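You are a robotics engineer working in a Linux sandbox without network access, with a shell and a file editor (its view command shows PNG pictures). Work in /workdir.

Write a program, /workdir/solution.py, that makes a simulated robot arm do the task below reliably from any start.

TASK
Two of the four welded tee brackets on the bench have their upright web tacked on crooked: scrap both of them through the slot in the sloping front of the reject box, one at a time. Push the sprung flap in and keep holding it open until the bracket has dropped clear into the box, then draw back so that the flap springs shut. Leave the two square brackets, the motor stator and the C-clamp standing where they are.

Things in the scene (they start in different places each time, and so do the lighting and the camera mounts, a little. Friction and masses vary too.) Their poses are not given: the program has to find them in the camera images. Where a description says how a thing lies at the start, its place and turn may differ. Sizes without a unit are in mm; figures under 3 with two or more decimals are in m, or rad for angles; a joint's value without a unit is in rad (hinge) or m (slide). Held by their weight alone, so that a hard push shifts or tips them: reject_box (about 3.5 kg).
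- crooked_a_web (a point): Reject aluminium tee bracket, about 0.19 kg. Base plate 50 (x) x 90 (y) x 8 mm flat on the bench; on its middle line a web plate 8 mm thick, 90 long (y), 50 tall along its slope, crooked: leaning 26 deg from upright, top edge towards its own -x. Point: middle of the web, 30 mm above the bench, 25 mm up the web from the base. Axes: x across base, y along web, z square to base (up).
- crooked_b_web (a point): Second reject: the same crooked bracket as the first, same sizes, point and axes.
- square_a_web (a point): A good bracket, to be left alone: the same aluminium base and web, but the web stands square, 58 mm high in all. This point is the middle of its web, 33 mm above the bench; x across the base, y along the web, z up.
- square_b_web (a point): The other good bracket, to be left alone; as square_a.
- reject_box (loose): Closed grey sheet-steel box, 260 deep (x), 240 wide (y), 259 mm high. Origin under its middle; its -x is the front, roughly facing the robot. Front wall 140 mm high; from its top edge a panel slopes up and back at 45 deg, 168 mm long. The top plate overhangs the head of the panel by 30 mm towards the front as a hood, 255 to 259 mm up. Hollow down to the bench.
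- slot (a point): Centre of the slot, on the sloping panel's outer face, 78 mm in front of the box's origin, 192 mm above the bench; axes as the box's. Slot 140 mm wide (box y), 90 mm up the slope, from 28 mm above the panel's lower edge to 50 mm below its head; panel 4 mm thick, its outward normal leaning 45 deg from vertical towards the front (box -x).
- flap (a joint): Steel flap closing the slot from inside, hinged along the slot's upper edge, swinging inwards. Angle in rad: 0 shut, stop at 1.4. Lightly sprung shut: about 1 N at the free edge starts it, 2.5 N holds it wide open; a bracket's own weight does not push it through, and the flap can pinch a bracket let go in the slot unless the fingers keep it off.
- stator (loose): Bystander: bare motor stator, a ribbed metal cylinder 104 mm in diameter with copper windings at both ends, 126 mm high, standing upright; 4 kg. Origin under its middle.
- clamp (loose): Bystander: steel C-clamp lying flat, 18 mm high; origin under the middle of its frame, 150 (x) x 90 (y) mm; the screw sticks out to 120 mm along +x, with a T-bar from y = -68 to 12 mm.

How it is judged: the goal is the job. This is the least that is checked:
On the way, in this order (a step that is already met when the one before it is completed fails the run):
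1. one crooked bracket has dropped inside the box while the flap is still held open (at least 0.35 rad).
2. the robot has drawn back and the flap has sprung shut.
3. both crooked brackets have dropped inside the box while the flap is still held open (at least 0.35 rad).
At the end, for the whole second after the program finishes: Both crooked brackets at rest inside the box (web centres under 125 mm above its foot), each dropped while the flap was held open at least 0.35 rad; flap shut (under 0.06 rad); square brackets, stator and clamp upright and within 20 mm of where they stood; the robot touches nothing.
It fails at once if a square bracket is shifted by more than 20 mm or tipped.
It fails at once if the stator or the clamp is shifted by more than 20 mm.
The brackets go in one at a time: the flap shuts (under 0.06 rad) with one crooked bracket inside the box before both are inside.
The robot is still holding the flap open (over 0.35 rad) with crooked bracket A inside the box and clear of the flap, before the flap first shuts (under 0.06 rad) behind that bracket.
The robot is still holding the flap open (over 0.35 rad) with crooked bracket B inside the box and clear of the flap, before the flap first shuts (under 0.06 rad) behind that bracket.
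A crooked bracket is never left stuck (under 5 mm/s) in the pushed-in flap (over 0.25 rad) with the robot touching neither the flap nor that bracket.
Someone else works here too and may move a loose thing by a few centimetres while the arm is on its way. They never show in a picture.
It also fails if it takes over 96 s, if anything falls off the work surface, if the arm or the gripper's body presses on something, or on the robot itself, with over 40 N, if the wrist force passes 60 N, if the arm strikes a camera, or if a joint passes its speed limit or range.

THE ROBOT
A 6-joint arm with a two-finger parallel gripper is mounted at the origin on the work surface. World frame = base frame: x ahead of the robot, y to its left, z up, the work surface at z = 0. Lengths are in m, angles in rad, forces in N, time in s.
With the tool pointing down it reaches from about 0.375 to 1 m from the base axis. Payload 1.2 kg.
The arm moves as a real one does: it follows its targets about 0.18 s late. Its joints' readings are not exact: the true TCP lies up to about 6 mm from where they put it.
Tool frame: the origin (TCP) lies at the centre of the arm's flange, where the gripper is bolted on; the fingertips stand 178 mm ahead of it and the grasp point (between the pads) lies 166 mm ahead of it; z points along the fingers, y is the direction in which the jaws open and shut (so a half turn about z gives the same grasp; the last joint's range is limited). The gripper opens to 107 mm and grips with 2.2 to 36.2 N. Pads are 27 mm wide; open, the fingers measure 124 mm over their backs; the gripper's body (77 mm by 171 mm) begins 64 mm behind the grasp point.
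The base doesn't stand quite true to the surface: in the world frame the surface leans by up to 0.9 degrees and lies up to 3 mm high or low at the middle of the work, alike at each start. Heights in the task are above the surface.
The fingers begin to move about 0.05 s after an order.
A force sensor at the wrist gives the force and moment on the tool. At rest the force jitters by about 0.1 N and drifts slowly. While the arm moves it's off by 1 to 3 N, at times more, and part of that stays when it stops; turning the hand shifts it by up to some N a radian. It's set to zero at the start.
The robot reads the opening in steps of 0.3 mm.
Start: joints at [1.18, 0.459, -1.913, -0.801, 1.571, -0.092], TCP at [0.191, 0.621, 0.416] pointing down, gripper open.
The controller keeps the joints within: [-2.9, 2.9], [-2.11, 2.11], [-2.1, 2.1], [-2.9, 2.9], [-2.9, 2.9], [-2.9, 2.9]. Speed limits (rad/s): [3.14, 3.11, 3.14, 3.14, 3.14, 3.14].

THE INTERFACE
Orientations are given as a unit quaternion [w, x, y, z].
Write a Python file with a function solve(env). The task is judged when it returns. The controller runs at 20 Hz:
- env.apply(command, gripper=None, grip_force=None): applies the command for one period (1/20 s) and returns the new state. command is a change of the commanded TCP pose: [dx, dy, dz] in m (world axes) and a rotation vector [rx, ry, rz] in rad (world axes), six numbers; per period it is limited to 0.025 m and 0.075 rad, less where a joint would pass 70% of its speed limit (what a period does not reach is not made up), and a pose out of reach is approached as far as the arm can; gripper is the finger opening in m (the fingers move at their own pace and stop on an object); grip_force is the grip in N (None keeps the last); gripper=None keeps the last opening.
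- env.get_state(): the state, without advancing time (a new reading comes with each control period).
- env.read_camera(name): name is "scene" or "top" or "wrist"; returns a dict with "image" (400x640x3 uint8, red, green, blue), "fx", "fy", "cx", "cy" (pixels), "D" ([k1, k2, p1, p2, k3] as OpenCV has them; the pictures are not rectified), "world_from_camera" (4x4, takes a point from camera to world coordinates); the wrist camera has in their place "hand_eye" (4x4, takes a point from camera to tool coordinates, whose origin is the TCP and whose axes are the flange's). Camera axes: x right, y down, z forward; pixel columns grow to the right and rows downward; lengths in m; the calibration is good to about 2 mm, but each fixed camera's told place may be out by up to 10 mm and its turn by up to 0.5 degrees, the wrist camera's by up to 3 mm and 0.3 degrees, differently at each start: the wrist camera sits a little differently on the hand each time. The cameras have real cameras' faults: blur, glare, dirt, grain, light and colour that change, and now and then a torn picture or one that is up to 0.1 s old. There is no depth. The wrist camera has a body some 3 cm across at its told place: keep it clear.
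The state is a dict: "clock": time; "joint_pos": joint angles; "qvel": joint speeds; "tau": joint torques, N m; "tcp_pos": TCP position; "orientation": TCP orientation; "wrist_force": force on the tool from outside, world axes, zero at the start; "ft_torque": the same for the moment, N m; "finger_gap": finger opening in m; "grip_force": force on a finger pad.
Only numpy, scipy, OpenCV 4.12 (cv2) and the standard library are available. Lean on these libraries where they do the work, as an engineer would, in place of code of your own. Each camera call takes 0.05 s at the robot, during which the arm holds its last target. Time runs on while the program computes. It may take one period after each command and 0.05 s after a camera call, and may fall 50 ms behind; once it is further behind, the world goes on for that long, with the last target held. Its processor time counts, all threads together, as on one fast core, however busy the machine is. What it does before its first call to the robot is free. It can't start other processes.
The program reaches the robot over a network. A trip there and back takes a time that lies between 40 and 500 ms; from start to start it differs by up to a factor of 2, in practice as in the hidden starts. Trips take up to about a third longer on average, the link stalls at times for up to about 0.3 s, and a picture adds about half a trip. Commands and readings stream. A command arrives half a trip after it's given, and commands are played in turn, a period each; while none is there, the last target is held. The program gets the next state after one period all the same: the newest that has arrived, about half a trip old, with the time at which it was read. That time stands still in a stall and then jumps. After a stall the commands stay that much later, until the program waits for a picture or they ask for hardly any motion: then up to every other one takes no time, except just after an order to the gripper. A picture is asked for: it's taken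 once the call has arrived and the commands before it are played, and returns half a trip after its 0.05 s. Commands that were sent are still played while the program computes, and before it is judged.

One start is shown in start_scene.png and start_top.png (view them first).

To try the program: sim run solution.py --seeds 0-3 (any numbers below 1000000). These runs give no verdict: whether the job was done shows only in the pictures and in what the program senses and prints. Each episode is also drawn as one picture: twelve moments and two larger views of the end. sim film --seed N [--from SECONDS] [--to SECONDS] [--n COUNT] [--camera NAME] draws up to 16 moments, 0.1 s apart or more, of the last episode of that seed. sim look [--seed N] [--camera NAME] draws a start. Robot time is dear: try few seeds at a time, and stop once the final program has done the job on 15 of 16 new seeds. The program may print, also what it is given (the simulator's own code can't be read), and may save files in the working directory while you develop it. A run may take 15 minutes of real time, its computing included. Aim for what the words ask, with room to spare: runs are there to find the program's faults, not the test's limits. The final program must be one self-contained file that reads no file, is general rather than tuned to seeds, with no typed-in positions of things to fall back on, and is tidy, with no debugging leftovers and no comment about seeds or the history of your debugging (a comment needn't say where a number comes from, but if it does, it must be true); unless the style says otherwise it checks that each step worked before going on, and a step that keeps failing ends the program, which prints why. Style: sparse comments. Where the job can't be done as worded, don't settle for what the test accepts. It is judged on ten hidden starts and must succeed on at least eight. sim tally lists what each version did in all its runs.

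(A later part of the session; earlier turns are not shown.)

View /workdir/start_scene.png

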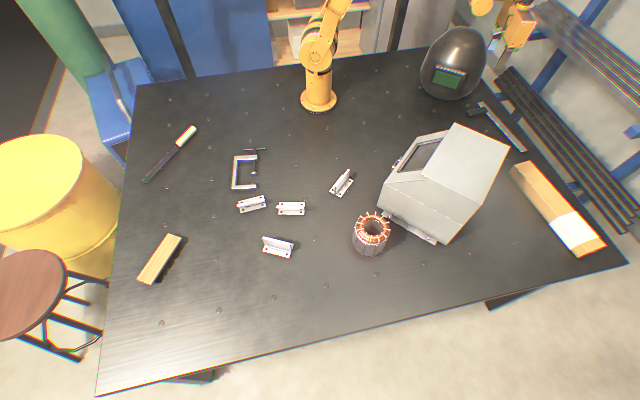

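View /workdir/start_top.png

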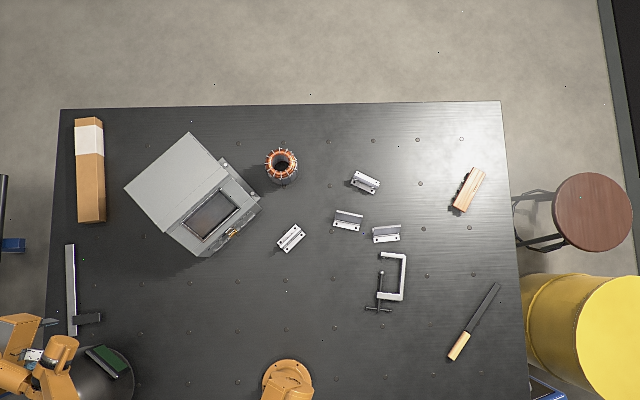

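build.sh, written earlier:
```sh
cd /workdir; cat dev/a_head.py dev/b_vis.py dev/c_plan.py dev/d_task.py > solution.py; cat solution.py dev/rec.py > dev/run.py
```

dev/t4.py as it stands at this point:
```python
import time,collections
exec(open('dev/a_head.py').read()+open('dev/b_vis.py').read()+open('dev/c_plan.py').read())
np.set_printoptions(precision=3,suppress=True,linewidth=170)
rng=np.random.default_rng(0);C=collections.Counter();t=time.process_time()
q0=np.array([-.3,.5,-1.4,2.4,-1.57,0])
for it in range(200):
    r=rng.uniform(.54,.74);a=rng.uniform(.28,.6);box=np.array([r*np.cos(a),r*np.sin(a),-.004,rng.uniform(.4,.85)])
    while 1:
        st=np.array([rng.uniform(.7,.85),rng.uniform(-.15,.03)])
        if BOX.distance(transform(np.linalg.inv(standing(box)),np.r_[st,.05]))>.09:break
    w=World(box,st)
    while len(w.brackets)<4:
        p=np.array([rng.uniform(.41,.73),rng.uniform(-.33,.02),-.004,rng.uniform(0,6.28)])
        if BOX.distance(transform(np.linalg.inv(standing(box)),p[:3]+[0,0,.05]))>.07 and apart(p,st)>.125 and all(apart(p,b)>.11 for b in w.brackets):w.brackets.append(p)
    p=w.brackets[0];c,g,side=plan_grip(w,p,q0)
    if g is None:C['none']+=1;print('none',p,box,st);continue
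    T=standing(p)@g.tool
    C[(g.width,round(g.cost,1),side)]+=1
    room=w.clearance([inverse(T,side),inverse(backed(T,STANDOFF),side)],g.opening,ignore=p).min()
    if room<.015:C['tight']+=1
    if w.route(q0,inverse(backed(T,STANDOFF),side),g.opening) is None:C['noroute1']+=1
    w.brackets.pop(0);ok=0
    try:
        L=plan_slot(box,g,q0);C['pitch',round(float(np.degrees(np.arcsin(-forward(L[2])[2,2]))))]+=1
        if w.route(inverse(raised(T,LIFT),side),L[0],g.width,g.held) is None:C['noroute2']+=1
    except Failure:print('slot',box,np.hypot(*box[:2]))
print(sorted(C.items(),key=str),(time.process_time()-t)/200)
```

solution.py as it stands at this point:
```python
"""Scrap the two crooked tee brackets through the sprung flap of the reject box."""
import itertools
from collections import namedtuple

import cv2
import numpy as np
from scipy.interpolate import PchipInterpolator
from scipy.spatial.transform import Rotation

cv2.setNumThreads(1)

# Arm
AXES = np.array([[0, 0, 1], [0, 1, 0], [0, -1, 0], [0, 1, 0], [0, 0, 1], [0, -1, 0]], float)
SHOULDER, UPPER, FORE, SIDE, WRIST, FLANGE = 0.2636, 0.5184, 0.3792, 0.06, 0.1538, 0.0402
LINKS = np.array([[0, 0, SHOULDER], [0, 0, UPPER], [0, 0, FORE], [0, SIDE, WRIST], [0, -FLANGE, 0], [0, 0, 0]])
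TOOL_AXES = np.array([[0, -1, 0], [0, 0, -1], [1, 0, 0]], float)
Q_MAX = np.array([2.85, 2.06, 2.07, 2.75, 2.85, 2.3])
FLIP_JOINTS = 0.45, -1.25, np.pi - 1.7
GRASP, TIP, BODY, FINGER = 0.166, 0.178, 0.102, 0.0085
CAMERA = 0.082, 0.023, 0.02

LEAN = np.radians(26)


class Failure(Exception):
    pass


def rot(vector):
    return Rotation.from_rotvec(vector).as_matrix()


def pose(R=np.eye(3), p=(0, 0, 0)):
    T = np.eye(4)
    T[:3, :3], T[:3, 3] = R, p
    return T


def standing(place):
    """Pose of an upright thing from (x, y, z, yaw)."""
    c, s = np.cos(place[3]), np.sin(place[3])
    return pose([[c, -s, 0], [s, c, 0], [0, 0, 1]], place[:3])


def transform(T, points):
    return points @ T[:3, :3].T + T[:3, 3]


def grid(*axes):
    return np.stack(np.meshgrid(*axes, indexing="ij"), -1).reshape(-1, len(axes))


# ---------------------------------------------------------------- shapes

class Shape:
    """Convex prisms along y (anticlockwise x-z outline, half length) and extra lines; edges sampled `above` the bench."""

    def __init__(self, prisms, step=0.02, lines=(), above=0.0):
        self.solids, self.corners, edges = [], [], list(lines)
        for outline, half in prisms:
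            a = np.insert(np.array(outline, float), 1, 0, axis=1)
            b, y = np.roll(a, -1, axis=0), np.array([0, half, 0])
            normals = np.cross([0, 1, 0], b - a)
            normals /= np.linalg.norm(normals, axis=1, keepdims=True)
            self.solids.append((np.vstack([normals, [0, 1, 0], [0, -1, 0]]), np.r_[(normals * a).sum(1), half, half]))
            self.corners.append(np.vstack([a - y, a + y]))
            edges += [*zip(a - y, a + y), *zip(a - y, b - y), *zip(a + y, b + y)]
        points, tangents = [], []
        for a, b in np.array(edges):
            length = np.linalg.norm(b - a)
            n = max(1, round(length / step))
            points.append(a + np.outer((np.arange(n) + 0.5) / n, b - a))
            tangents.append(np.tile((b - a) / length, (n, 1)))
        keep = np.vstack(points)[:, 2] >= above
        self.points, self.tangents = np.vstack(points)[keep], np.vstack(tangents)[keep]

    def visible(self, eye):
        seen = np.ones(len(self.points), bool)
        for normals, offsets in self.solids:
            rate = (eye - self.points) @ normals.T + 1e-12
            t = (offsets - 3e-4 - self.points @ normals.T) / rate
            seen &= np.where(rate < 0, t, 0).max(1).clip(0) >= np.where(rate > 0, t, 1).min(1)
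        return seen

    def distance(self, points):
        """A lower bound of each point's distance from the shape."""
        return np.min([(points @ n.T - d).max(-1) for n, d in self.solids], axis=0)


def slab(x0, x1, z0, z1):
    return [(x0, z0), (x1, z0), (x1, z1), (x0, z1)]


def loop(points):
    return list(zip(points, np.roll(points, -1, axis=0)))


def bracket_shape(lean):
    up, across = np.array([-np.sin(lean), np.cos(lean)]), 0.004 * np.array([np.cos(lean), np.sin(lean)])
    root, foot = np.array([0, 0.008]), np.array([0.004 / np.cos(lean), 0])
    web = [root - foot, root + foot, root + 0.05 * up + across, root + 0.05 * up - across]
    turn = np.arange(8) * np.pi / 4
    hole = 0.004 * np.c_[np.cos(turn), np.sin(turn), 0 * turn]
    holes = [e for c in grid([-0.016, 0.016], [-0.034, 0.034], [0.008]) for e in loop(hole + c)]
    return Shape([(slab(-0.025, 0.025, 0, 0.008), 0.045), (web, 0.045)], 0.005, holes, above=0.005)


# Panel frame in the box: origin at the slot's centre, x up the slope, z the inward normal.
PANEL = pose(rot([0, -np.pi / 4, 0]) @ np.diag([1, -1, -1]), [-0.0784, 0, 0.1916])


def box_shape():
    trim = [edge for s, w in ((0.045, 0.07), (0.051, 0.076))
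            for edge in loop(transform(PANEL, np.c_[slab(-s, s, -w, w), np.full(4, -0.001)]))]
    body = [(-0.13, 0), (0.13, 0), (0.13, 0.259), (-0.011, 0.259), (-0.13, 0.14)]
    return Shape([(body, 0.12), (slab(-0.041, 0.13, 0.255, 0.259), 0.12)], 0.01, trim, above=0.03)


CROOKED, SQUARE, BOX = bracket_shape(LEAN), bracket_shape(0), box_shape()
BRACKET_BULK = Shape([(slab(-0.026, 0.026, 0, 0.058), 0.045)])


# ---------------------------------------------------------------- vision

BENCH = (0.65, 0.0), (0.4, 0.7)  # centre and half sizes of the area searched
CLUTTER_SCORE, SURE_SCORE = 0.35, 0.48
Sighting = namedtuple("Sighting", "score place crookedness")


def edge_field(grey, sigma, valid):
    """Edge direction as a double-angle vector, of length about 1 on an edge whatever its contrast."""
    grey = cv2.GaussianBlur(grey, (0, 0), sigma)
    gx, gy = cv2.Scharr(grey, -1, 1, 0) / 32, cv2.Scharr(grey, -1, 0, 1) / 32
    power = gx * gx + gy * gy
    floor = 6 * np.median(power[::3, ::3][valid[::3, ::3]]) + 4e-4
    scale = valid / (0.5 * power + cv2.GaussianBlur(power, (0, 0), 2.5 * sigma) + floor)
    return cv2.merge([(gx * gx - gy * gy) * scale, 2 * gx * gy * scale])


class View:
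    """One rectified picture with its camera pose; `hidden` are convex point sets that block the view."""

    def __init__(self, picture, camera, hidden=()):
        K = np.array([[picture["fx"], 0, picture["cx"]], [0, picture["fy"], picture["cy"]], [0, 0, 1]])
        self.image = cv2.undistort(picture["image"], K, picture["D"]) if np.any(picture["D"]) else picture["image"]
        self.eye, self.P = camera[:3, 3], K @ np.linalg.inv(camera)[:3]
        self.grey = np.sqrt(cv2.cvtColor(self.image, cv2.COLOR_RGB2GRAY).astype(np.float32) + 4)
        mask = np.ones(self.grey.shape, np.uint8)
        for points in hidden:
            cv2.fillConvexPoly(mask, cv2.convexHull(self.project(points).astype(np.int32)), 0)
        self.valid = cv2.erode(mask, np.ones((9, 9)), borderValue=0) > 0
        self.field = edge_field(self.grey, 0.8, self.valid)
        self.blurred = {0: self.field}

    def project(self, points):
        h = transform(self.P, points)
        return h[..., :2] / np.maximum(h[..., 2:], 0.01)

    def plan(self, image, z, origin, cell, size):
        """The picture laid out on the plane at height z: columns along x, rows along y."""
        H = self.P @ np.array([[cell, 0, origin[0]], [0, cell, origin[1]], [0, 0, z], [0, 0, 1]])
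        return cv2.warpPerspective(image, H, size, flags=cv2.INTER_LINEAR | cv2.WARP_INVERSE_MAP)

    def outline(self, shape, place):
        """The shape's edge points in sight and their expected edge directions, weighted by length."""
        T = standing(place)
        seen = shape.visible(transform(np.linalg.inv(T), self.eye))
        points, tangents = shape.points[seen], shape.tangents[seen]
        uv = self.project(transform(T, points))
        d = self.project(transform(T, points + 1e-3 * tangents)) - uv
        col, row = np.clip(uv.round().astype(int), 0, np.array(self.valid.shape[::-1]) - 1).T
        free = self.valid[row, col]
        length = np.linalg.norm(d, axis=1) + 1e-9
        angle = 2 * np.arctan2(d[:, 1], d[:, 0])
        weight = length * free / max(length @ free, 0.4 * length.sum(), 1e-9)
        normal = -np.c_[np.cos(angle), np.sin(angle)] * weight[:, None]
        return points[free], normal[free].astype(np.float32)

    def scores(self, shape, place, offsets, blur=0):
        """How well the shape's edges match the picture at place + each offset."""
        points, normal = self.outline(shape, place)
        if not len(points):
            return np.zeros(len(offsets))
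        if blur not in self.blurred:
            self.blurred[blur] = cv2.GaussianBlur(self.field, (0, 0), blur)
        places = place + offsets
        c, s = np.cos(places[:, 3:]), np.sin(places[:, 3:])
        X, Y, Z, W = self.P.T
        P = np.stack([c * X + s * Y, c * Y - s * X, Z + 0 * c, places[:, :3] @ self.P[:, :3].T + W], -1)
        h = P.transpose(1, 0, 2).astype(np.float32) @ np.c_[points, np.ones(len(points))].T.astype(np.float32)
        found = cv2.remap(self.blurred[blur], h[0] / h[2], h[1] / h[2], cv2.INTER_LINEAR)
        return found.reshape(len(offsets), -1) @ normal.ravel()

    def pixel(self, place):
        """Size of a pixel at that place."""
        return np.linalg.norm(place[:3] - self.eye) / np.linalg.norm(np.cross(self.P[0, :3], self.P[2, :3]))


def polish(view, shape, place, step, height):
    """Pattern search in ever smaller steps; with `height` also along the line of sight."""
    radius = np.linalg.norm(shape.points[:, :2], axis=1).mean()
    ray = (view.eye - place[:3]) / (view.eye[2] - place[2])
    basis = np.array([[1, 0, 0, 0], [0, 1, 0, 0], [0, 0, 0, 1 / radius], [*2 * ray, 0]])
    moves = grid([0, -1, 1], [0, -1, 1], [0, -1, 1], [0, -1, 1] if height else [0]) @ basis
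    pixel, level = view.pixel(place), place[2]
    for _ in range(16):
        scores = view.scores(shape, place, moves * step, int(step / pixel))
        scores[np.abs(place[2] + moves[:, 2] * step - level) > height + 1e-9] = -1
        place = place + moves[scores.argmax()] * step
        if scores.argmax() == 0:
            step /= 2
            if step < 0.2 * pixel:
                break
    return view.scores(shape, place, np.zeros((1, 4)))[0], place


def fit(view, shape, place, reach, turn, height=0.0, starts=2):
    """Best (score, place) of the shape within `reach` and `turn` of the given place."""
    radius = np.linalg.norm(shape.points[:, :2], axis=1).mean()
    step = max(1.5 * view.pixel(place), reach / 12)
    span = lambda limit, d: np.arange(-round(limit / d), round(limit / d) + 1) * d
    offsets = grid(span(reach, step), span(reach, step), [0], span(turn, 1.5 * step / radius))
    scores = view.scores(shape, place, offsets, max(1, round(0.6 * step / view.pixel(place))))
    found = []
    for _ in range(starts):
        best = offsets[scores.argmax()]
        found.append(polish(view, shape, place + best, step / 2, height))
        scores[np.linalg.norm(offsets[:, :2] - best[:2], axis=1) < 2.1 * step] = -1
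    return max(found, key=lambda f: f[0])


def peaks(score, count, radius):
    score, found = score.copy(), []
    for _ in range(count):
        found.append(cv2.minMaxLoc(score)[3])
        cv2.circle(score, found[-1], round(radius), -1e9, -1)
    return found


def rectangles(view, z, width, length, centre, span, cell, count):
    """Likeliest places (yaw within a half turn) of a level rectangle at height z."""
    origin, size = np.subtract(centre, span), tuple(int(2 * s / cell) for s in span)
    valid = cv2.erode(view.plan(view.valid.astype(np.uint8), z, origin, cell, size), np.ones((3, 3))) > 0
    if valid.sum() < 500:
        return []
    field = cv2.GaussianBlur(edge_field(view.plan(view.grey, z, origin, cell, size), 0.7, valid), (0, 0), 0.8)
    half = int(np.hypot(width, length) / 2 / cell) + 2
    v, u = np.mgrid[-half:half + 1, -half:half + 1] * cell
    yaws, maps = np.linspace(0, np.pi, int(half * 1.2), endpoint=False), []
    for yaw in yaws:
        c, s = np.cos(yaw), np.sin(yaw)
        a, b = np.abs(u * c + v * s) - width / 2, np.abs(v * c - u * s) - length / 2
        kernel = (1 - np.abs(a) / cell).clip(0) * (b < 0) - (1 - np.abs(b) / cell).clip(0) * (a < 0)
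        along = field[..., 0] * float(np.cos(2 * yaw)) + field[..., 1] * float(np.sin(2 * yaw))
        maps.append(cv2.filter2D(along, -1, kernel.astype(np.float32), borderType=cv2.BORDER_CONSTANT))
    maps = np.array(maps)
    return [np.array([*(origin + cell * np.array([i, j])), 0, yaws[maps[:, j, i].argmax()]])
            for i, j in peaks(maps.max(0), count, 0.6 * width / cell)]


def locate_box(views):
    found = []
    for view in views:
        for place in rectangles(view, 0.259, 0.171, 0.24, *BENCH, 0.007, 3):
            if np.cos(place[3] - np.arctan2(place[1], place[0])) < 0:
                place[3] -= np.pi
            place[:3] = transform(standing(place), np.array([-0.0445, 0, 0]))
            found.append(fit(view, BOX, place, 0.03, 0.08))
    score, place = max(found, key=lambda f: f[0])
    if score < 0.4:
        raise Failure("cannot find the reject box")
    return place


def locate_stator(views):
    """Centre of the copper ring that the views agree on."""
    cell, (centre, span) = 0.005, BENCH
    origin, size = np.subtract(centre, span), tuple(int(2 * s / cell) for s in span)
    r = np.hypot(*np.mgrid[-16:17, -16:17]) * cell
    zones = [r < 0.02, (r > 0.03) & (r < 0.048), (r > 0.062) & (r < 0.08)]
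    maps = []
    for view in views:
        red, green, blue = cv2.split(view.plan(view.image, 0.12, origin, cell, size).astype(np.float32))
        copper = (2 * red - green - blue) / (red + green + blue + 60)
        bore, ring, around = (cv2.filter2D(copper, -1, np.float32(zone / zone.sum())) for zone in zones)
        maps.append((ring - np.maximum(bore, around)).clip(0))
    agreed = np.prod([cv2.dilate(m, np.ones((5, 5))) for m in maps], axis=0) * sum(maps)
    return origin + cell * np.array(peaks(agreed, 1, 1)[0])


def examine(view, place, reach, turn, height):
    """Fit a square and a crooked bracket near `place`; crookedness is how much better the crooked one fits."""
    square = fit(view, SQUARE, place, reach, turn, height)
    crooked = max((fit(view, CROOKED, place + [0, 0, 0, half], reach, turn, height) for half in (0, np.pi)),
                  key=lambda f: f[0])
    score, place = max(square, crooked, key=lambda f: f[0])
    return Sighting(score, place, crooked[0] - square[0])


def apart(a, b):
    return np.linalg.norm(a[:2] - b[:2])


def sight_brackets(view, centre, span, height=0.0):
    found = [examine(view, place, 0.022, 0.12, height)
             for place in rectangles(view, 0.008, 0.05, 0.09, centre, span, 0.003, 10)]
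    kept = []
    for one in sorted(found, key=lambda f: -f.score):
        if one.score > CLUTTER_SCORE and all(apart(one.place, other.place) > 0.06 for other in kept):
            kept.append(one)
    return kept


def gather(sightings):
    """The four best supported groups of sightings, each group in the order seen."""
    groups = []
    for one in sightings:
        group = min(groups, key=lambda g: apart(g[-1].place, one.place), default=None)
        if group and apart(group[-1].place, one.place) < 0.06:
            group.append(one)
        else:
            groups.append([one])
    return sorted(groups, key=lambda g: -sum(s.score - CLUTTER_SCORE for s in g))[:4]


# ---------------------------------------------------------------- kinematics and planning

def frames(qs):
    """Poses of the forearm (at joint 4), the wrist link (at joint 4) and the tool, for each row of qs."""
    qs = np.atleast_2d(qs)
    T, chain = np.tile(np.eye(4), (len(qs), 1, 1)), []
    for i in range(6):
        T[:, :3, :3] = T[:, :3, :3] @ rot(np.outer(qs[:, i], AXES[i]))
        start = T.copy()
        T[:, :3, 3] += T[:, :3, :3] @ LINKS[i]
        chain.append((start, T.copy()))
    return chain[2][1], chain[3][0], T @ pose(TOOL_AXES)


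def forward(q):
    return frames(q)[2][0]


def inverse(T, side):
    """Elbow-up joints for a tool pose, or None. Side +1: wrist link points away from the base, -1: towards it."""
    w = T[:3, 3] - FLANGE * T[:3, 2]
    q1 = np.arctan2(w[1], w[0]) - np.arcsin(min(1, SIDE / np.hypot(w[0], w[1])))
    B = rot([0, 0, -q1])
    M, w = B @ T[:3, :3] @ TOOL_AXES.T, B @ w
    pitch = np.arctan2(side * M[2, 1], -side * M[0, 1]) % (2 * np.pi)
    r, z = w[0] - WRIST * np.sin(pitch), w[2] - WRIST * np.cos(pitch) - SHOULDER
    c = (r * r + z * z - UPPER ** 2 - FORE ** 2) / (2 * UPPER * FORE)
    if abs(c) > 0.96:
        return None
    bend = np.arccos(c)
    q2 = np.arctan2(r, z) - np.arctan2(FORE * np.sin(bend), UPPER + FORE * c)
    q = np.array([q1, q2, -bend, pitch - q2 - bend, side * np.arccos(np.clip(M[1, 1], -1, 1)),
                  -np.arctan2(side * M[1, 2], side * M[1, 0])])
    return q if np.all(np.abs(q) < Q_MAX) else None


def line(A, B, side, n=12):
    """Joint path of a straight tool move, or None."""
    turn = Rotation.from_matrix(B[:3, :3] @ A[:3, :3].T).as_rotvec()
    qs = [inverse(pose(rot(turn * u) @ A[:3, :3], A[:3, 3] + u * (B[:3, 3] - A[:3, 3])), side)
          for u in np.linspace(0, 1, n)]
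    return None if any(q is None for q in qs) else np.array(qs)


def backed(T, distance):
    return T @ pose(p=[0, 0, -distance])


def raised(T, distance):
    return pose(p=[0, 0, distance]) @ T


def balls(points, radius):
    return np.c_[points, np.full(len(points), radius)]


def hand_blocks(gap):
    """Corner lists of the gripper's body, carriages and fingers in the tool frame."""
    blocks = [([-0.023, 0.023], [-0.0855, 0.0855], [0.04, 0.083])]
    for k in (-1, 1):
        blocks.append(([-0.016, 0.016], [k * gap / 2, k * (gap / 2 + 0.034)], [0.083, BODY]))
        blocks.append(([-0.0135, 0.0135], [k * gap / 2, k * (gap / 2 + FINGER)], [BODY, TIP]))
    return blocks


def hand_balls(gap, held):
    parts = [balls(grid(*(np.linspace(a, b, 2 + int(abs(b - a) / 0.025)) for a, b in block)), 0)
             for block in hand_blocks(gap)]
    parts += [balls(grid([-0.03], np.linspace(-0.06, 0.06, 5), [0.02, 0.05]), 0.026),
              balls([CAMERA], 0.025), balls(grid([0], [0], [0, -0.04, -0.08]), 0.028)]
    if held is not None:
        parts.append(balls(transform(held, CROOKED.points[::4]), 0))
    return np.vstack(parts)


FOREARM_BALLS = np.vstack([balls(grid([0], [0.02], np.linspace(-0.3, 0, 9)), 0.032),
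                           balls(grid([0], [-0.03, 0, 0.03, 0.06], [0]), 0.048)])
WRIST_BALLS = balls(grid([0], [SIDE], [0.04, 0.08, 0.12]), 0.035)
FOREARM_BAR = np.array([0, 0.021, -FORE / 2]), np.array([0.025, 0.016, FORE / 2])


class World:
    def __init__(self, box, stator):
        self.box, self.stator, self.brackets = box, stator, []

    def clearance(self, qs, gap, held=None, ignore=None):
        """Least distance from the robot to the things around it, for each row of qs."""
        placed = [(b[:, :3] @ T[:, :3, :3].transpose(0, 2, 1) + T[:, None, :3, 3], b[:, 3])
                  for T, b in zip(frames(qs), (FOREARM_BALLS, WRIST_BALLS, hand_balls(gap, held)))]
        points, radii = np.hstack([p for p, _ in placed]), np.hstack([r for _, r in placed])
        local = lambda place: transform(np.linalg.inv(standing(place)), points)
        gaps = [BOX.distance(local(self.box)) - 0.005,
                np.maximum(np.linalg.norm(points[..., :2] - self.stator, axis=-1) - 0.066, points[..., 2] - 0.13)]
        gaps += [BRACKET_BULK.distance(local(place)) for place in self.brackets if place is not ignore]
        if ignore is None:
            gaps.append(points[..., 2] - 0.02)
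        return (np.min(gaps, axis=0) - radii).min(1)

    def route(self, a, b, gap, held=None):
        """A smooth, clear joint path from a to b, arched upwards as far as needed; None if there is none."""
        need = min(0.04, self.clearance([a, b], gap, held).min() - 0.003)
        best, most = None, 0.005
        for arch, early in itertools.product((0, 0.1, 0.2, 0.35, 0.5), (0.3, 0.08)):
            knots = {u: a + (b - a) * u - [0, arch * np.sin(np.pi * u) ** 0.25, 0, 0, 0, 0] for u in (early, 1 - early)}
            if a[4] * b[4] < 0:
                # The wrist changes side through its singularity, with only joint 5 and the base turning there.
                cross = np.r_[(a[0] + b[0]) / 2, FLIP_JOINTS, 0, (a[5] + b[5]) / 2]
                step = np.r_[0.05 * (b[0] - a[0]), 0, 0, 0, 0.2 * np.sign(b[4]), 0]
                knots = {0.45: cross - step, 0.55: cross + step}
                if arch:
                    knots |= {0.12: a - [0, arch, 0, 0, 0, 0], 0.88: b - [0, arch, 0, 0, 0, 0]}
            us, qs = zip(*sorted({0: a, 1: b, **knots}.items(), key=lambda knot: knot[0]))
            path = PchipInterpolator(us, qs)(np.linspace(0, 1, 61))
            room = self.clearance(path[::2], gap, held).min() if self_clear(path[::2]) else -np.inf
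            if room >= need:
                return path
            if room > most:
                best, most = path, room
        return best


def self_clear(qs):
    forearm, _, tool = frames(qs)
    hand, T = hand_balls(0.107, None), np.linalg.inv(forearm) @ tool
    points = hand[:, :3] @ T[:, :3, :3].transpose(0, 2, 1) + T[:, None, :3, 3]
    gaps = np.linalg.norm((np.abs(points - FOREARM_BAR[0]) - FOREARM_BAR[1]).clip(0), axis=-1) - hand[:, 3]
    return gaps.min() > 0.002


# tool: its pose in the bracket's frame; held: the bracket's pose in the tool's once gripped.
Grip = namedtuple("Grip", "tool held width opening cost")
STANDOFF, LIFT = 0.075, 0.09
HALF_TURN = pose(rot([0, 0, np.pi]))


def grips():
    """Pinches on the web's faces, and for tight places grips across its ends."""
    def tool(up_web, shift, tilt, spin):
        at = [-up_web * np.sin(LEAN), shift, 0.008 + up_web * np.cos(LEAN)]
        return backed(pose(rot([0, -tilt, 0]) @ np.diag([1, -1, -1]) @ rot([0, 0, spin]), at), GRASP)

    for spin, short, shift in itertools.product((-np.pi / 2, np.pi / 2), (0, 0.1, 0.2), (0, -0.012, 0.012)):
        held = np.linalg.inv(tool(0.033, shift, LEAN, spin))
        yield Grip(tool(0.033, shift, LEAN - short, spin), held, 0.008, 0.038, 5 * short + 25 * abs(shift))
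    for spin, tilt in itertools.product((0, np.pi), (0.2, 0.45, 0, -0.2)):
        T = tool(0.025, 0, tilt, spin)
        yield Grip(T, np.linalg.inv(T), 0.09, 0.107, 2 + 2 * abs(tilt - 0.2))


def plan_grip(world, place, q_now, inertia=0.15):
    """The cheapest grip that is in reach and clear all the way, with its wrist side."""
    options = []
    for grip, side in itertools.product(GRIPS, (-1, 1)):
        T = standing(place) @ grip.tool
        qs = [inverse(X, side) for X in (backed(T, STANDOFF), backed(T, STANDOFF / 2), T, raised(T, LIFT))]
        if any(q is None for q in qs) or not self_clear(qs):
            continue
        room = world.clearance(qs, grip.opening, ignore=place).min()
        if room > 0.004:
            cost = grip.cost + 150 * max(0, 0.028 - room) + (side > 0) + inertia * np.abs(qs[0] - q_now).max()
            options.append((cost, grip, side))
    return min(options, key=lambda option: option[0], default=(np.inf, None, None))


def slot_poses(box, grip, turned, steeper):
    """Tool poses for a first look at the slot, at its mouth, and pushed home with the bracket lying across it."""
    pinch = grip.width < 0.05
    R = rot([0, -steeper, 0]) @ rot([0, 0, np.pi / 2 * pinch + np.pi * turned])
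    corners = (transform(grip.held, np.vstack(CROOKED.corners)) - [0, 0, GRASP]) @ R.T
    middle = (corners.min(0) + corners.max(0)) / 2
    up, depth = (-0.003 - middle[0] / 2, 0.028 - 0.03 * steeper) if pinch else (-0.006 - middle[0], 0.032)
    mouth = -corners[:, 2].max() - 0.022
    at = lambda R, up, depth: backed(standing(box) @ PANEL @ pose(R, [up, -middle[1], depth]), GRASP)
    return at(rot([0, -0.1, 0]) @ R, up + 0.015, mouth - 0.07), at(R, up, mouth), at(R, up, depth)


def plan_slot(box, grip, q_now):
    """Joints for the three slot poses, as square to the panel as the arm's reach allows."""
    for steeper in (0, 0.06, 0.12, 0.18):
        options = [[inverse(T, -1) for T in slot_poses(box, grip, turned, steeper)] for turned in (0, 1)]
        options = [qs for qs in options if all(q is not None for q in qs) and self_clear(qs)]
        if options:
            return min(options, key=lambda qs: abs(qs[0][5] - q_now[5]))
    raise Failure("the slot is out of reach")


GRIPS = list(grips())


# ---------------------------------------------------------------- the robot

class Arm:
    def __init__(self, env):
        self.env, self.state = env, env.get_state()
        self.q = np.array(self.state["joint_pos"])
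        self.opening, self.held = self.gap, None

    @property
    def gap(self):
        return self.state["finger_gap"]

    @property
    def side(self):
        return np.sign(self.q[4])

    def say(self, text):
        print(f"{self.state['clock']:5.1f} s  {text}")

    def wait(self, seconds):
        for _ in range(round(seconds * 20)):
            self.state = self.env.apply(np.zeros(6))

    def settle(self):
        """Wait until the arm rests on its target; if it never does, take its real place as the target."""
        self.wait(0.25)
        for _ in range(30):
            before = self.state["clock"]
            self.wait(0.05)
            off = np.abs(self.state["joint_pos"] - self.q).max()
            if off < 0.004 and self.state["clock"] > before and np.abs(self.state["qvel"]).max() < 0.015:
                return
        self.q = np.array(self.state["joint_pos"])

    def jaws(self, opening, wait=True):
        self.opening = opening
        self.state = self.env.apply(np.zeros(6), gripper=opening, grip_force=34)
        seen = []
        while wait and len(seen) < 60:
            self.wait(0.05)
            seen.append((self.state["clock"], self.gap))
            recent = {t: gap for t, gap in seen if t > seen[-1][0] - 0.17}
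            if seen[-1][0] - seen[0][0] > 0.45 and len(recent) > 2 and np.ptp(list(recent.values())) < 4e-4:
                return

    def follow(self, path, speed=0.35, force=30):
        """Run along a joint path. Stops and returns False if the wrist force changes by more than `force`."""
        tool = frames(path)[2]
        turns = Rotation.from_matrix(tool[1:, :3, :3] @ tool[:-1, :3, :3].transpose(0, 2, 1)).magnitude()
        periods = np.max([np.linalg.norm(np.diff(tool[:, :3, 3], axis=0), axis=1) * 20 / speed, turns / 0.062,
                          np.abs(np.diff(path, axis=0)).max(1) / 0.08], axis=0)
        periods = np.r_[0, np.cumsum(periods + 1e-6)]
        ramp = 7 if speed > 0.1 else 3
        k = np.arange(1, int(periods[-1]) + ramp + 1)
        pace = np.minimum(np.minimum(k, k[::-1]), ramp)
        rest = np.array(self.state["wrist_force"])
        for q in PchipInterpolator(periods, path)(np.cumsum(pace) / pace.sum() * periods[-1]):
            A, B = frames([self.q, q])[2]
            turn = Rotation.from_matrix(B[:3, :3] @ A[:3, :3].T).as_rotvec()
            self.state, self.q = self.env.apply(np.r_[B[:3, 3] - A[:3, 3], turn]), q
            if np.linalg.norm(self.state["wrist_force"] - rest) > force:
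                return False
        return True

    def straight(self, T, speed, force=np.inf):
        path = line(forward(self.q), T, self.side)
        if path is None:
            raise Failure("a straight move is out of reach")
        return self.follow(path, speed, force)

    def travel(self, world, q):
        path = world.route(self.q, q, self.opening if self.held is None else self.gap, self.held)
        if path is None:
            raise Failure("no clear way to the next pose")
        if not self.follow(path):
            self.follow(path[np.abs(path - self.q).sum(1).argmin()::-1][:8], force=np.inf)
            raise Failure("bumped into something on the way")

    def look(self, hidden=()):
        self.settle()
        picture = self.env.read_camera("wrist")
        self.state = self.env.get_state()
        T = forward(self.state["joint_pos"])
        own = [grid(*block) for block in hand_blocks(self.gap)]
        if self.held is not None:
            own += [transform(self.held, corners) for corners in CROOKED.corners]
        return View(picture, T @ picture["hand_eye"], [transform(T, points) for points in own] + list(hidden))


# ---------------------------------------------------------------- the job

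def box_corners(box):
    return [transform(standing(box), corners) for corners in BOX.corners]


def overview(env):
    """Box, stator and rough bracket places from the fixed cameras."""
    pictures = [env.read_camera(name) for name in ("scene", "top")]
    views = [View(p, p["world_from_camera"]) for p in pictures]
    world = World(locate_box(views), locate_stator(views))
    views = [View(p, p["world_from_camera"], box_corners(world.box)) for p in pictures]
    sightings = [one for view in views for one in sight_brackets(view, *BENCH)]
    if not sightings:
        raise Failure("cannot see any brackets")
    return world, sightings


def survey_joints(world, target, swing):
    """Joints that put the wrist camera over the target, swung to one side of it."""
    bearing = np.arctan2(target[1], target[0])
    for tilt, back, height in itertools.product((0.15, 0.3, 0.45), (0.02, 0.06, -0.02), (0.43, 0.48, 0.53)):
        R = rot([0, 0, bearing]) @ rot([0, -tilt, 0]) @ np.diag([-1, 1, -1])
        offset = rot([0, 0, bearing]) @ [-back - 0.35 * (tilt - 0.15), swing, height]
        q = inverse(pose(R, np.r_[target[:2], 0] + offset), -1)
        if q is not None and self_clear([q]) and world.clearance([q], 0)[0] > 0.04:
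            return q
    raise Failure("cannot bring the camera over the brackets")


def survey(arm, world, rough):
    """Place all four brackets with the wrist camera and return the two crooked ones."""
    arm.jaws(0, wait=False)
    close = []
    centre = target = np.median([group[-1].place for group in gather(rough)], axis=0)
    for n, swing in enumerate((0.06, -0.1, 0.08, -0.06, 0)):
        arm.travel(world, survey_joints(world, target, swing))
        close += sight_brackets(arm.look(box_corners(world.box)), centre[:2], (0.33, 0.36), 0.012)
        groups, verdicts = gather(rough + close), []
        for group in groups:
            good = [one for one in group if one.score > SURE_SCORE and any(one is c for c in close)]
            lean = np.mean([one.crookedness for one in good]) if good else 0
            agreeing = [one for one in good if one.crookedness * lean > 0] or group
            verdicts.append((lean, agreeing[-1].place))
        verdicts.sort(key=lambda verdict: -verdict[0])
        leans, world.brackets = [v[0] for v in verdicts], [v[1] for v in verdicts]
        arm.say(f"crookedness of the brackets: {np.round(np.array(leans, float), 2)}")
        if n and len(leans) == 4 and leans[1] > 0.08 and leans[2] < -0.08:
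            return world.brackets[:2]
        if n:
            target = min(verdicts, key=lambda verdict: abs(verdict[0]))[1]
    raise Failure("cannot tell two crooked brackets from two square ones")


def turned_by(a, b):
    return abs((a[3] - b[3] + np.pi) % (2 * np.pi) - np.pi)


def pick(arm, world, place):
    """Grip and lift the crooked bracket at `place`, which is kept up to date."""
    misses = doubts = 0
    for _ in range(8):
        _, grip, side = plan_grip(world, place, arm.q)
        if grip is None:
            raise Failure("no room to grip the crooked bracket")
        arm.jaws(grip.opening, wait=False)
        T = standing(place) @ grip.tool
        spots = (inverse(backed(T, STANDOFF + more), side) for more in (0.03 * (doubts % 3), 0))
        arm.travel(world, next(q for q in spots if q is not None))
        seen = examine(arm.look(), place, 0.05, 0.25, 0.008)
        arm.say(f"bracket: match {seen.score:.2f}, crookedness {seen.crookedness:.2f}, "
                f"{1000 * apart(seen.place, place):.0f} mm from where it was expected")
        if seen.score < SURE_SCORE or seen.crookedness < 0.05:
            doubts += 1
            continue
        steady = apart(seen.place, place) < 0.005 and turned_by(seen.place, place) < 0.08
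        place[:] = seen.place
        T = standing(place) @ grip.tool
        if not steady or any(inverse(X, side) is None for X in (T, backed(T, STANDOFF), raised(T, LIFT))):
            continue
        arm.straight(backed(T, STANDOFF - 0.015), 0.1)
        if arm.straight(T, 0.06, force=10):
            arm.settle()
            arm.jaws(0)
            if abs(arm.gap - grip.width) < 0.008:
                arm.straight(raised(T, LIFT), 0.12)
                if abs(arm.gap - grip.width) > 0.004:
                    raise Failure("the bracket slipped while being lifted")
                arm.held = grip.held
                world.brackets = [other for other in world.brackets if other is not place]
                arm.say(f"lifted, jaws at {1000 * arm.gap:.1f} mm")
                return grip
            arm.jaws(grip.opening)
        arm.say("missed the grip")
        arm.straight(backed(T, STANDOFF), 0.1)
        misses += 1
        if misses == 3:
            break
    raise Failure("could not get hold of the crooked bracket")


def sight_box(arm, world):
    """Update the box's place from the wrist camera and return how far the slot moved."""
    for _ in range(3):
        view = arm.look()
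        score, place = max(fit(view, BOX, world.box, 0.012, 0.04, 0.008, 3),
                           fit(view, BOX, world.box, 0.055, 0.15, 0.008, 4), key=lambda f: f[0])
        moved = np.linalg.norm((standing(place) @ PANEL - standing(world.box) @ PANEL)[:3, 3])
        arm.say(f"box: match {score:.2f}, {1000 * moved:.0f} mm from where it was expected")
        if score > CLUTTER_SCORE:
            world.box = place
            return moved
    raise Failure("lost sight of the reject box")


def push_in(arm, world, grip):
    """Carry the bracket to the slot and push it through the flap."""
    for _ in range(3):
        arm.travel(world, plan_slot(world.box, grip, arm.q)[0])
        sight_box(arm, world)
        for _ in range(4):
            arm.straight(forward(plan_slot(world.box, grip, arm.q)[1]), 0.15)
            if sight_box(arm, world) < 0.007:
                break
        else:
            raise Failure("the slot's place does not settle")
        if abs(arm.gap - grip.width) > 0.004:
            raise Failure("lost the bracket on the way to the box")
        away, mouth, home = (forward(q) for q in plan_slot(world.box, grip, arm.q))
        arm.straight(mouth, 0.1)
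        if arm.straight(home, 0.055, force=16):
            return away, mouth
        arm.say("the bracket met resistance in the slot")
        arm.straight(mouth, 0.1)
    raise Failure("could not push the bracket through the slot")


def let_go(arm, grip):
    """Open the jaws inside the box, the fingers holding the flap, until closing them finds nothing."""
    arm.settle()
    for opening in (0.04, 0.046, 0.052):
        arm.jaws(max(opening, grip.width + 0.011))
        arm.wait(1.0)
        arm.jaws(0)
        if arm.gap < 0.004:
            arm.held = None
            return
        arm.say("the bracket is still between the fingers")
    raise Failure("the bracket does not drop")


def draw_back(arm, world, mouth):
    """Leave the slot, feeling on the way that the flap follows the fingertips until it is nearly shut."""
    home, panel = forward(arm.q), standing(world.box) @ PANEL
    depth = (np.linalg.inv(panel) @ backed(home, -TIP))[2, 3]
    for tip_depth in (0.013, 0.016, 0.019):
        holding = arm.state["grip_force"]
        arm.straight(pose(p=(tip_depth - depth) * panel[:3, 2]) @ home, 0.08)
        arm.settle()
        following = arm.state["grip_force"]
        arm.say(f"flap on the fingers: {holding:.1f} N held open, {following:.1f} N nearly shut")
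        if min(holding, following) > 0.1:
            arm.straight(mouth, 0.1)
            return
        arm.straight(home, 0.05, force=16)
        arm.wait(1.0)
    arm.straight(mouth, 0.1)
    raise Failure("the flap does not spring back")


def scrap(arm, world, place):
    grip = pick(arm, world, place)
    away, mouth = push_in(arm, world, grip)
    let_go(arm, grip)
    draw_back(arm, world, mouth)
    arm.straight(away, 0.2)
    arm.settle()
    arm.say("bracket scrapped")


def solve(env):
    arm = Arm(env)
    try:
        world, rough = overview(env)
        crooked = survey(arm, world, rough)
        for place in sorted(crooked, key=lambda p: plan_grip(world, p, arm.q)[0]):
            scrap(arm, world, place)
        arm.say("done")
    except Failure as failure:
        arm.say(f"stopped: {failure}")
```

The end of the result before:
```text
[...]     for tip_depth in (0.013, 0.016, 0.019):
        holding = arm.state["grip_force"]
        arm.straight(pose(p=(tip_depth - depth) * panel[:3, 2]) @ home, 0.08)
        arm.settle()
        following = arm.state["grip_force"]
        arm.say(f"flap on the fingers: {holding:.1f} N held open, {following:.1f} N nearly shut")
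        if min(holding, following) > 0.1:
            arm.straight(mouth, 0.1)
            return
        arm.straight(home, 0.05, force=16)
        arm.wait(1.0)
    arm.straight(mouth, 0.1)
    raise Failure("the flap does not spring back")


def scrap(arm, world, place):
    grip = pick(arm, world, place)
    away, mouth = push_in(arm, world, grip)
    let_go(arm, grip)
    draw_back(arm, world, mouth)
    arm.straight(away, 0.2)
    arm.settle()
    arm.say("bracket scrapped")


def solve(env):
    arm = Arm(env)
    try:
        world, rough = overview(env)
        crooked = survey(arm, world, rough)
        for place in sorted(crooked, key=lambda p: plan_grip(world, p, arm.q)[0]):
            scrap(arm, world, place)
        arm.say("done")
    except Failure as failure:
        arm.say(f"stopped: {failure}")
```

```bash
cd /workdir; python3 - <<'E'
s=open('dev/c_plan.py').read()
a=s.index("def plan_slot");b=s.index("GRIPS = list")
s=s[:a]+'''def plan_slot(box, grip, q_now):
    """Joints for the three slot poses, with little roll of the hand and as square to the panel as reach allows."""
    options = []
    for steeper, turned in itertools.product((0, 0.06, 0.12, 0.18), (0, 1)):
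        qs = [inverse(T, -1) for T in slot_poses(box, grip, turned, steeper)]
        if all(q is not None for q in qs) and self_clear(qs):
            options.append((5 * steeper + abs(qs[0][5] - q_now[5]), qs))
    if not options:
        raise Failure("the slot is out of reach")
    return min(options, key=lambda option: option[0])[1]


'''+s[b:]
open('dev/c_plan.py','w').write(s)
s=open('dev/b_vis.py').read()
s=s.replace('"""Convex prisms along y (anticlockwise x-z outline, half length) and extra lines; edges sampled `above` the bench."""','"""Convex prisms along y (anticlockwise x-z outline, half length), with points on their edges and `lines`."""')
s=s.replace("""    return origin + cell * np.array(peaks(agreed""","""    if agreed.max() <= 0:
        raise Failure("cannot find the stator")
    return origin + cell * np.array(peaks(agreed""")
open('dev/b_vis.py','w').write(s)
s=open('dev/d_task.py').read()
s=s.replace("abs(arm.gap - grip.width) < 0.008:","-0.003 < arm.gap - grip.width < 0.008:")
s=s.replace("leans[1] > 0.08 and leans[2] < -0.08:","min(leans[1], -leans[2]) > 0.1 - 0.017 * n:")
s=s.replace("""    arm.jaws(0, wait=False)
""","""    arm.jaws(0, wait=False)
    arm.straight(raised(forward(arm.q), 0.07), 0.25)
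""")
open('dev/d_task.py','w').write(s)
E
sh dev/build.sh; OMP_NUM_THREADS=1 python3 dev/t4.py | tail -3
cat > dev/sheet.py <<'E'
import sys,glob,cv2,numpy as np,os
rows=[]
for k in sys.argv[1:]:
    a=cv2.imread(max(glob.glob(f'pics/film_*_{k}.png'),key=os.path.getmtime))
    z=lambda t:cv2.resize(t[50:190,50:260],(675,450),interpolation=cv2.INTER_CUBIC)
    r=np.hstack([z(a[:225,:300]),z(a[450:675,900:]),a[675:,100:500],a[675:,650:1100]]);cv2.putText(r,k,(5,25),0,.9,(0,255,255),2);rows.append(r)
cv2.imwrite('z.png',np.vstack(rows))
E
sim run solution.py --seeds 100-103 | grep -v "scrapped\|drawn"; python3 dev/sheet.py 100 101 102 103
```

View /workdir/z.png

```text
[('tight', 8), (('pitch', 45), 167), (('pitch', 48), 13), (('pitch', 52), 15), (('pitch', 55), 5), ((0.008, 0, -1), 71), ((0.008, 0, 1), 23), ((0.008, 0.3, -1), 10), ((0.008, 0.3, 1), 4), ((0.008, 0.5, -1), 16), ((0.008, 0.5, 1), 5), ((0.008, 0.8, -1), 3), ((0.008, 0.8, 1), 1), ((0.008, 1.0, -1), 25), ((0.008, 1.0, 1), 5), ((0.008, 1.3, -1), 9), ((0.008, 1.3, 1), 3), ((0.09, 2.0, -1), 6), ((0.09, 2.4, -1), 11), ((0.09, 2.4, 1), 1), ((0.09, 2.8, -1), 5), ((0.09, 2.8, 1), 2)] 0.059295441809999995
seed 100: ran (43.45 s, 1.72 s of it while the program computed)
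  peaks (forces smoothed over 0.04 s; joint_speed as a share of its limit): {'wrist_N': 15.1, 'joint_speed': 0.47}
  printed:
      7.3 s  crookedness of the brackets: [ 0.28  0.26 -0.23 -0.26]
      9.0 s  crookedness of the brackets: [ 0.28  0.24 -0.21 -0.24]
     11.7 s  bracket: match 0.79, crookedness 0.44, 3 mm from where it was expected
     15.2 s  lifted, jaws at 8.0 mm
     16.9 s  box: match 0.67, 20 mm from where it was expected
     18.4 s  box: match 0.65, 3 mm from where it was expected
     23.8 s  flap on the fingers: 1.6 N held open, 1.4 N nearly shut
     27.9 s  bracket: match 0.75, crookedness 0.33, 2 mm from where it was expected
     31.3 s  lifted, jaws at 8.0 mm
     33.3 s  box: match 0.66, 2 mm from where it was expected
     34.7 s  box: match 0.65, 2 mm from where it was expected
     40.1 s  flap on the fingers: 1.6 N held open, 1.3 N nearly shut
     42.1 s  done
seed 101: ran (41.72 s, 1.48 s of it while the program computed)
  peaks (forces smoothed over 0.04 s; joint_speed as a share of its limit): {'wrist_N': 7.07, 'joint_speed': 0.49}
  printed:
      6.0 s  crookedness of the brackets: [ 0.3   0.18 -0.25 -0.31]
      7.5 s  crookedness of the brackets: [ 0.3   0.23 -0.25 -0.28]
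      9.9 s  bracket: match 0.67, crookedness 0.26, 4 mm from where it was expected
     13.3 s  lifted, jaws at 8.0 mm
     15.5 s  box: match 0.71, 4 mm from where it was expected
     16.9 s  box: match 0.75, 1 mm from where it was expected
     22.3 s  flap on the fingers: 1.6 N held open, 1.3 N nearly shut
     26.2 s  bracket: match 0.80, crookedness 0.27, 2 mm from where it was expected
     29.6 s  lifted, jaws at 89.8 mm
     31.6 s  box: match 0.84, 3 mm from where it was expected
     33.0 s  box: match 0.71, 1 mm from where it was expected
     38.5 s  flap on the fingers: 1.8 N held open, 1.7 N nearly shut
     40.4 s  done
seed 102: ran (44.93 s, 1.65 s of it while the program computed)
  peaks (forces smoothed over 0.04 s; joint_speed as a share of its limit): {'wrist_N': 7.0, 'joint_speed': 0.48}; upsets: ['crooked_a was moved 26 mm at 27.0 s']
  printed:
      7.2 s  crookedness of the brackets: [ 0.32  0.   -0.2  -0.31]
      8.9 s  crookedness of the brackets: [ 0.31  0.3  -0.22 -0.31]
     11.0 s  bracket: match 0.67, crookedness 0.26, 5 mm from where it was expected
     14.4 s  lifted, jaws at 8.0 mm
     16.7 s  box: match 0.71, 12 mm from where it was expected
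     18.1 s  box: match 0.66, 1 mm from where it was expected
     23.6 s  flap on the fingers: 1.6 N held open, 1.4 N nearly shut
     27.9 s  bracket: match 0.80, crookedness 0.30, 25 mm from where it was expected
     29.0 s  bracket: match 0.70, crookedness 0.33, 1 mm from where it was expected
     32.4 s  lifted, jaws at 8.0 mm
     34.7 s  box: match 0.70, 0 mm from where it was expected
     36.1 s  box: match 0.67, 0 mm from where it was expected
     41.5 s  flap on the fingers: 1.6 N held open, 1.5 N nearly shut
     43.5 s  done
seed 103: ran (43.08 s, 1.44 s of it while the program computed)
  peaks (forces smoothed over 0.04 s; joint_speed as a share of its limit): {'wrist_N': 7.72, 'joint_speed': 0.47}; upsets: ['crooked_a was moved 18 mm at 8.3 s']
  printed:
      5.8 s  crookedness of the brackets: [ 0.2   0.08 -0.17 -0.26]
      7.5 s  crookedness of the brackets: [ 0.22  0.15 -0.22 -0.31]
      9.4 s  bracket: match 0.73, crookedness 0.33, 19 mm from where it was expected
     10.4 s  bracket: match 0.75, crookedness 0.23, 0 mm from where it was expected
     13.8 s  lifted, jaws at 8.0 mm
     15.9 s  box: match 0.68, 12 mm from where it was expected
     17.4 s  box: match 0.64, 1 mm from where it was expected
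     23.0 s  flap on the fingers: 1.7 N held open, 1.4 N nearly shut
     27.2 s  bracket: match 0.70, crookedness 0.33, 3 mm from where it was expected
     30.7 s  lifted, jaws at 8.0 mm
     32.8 s  box: match 0.67, 1 mm from where it was expected
     34.2 s  box: match 0.66, 1 mm from where it was expected
     39.7 s  flap on the fingers: 1.6 N held open, 1.4 N nearly shut
     41.7 s  done
4 run
```

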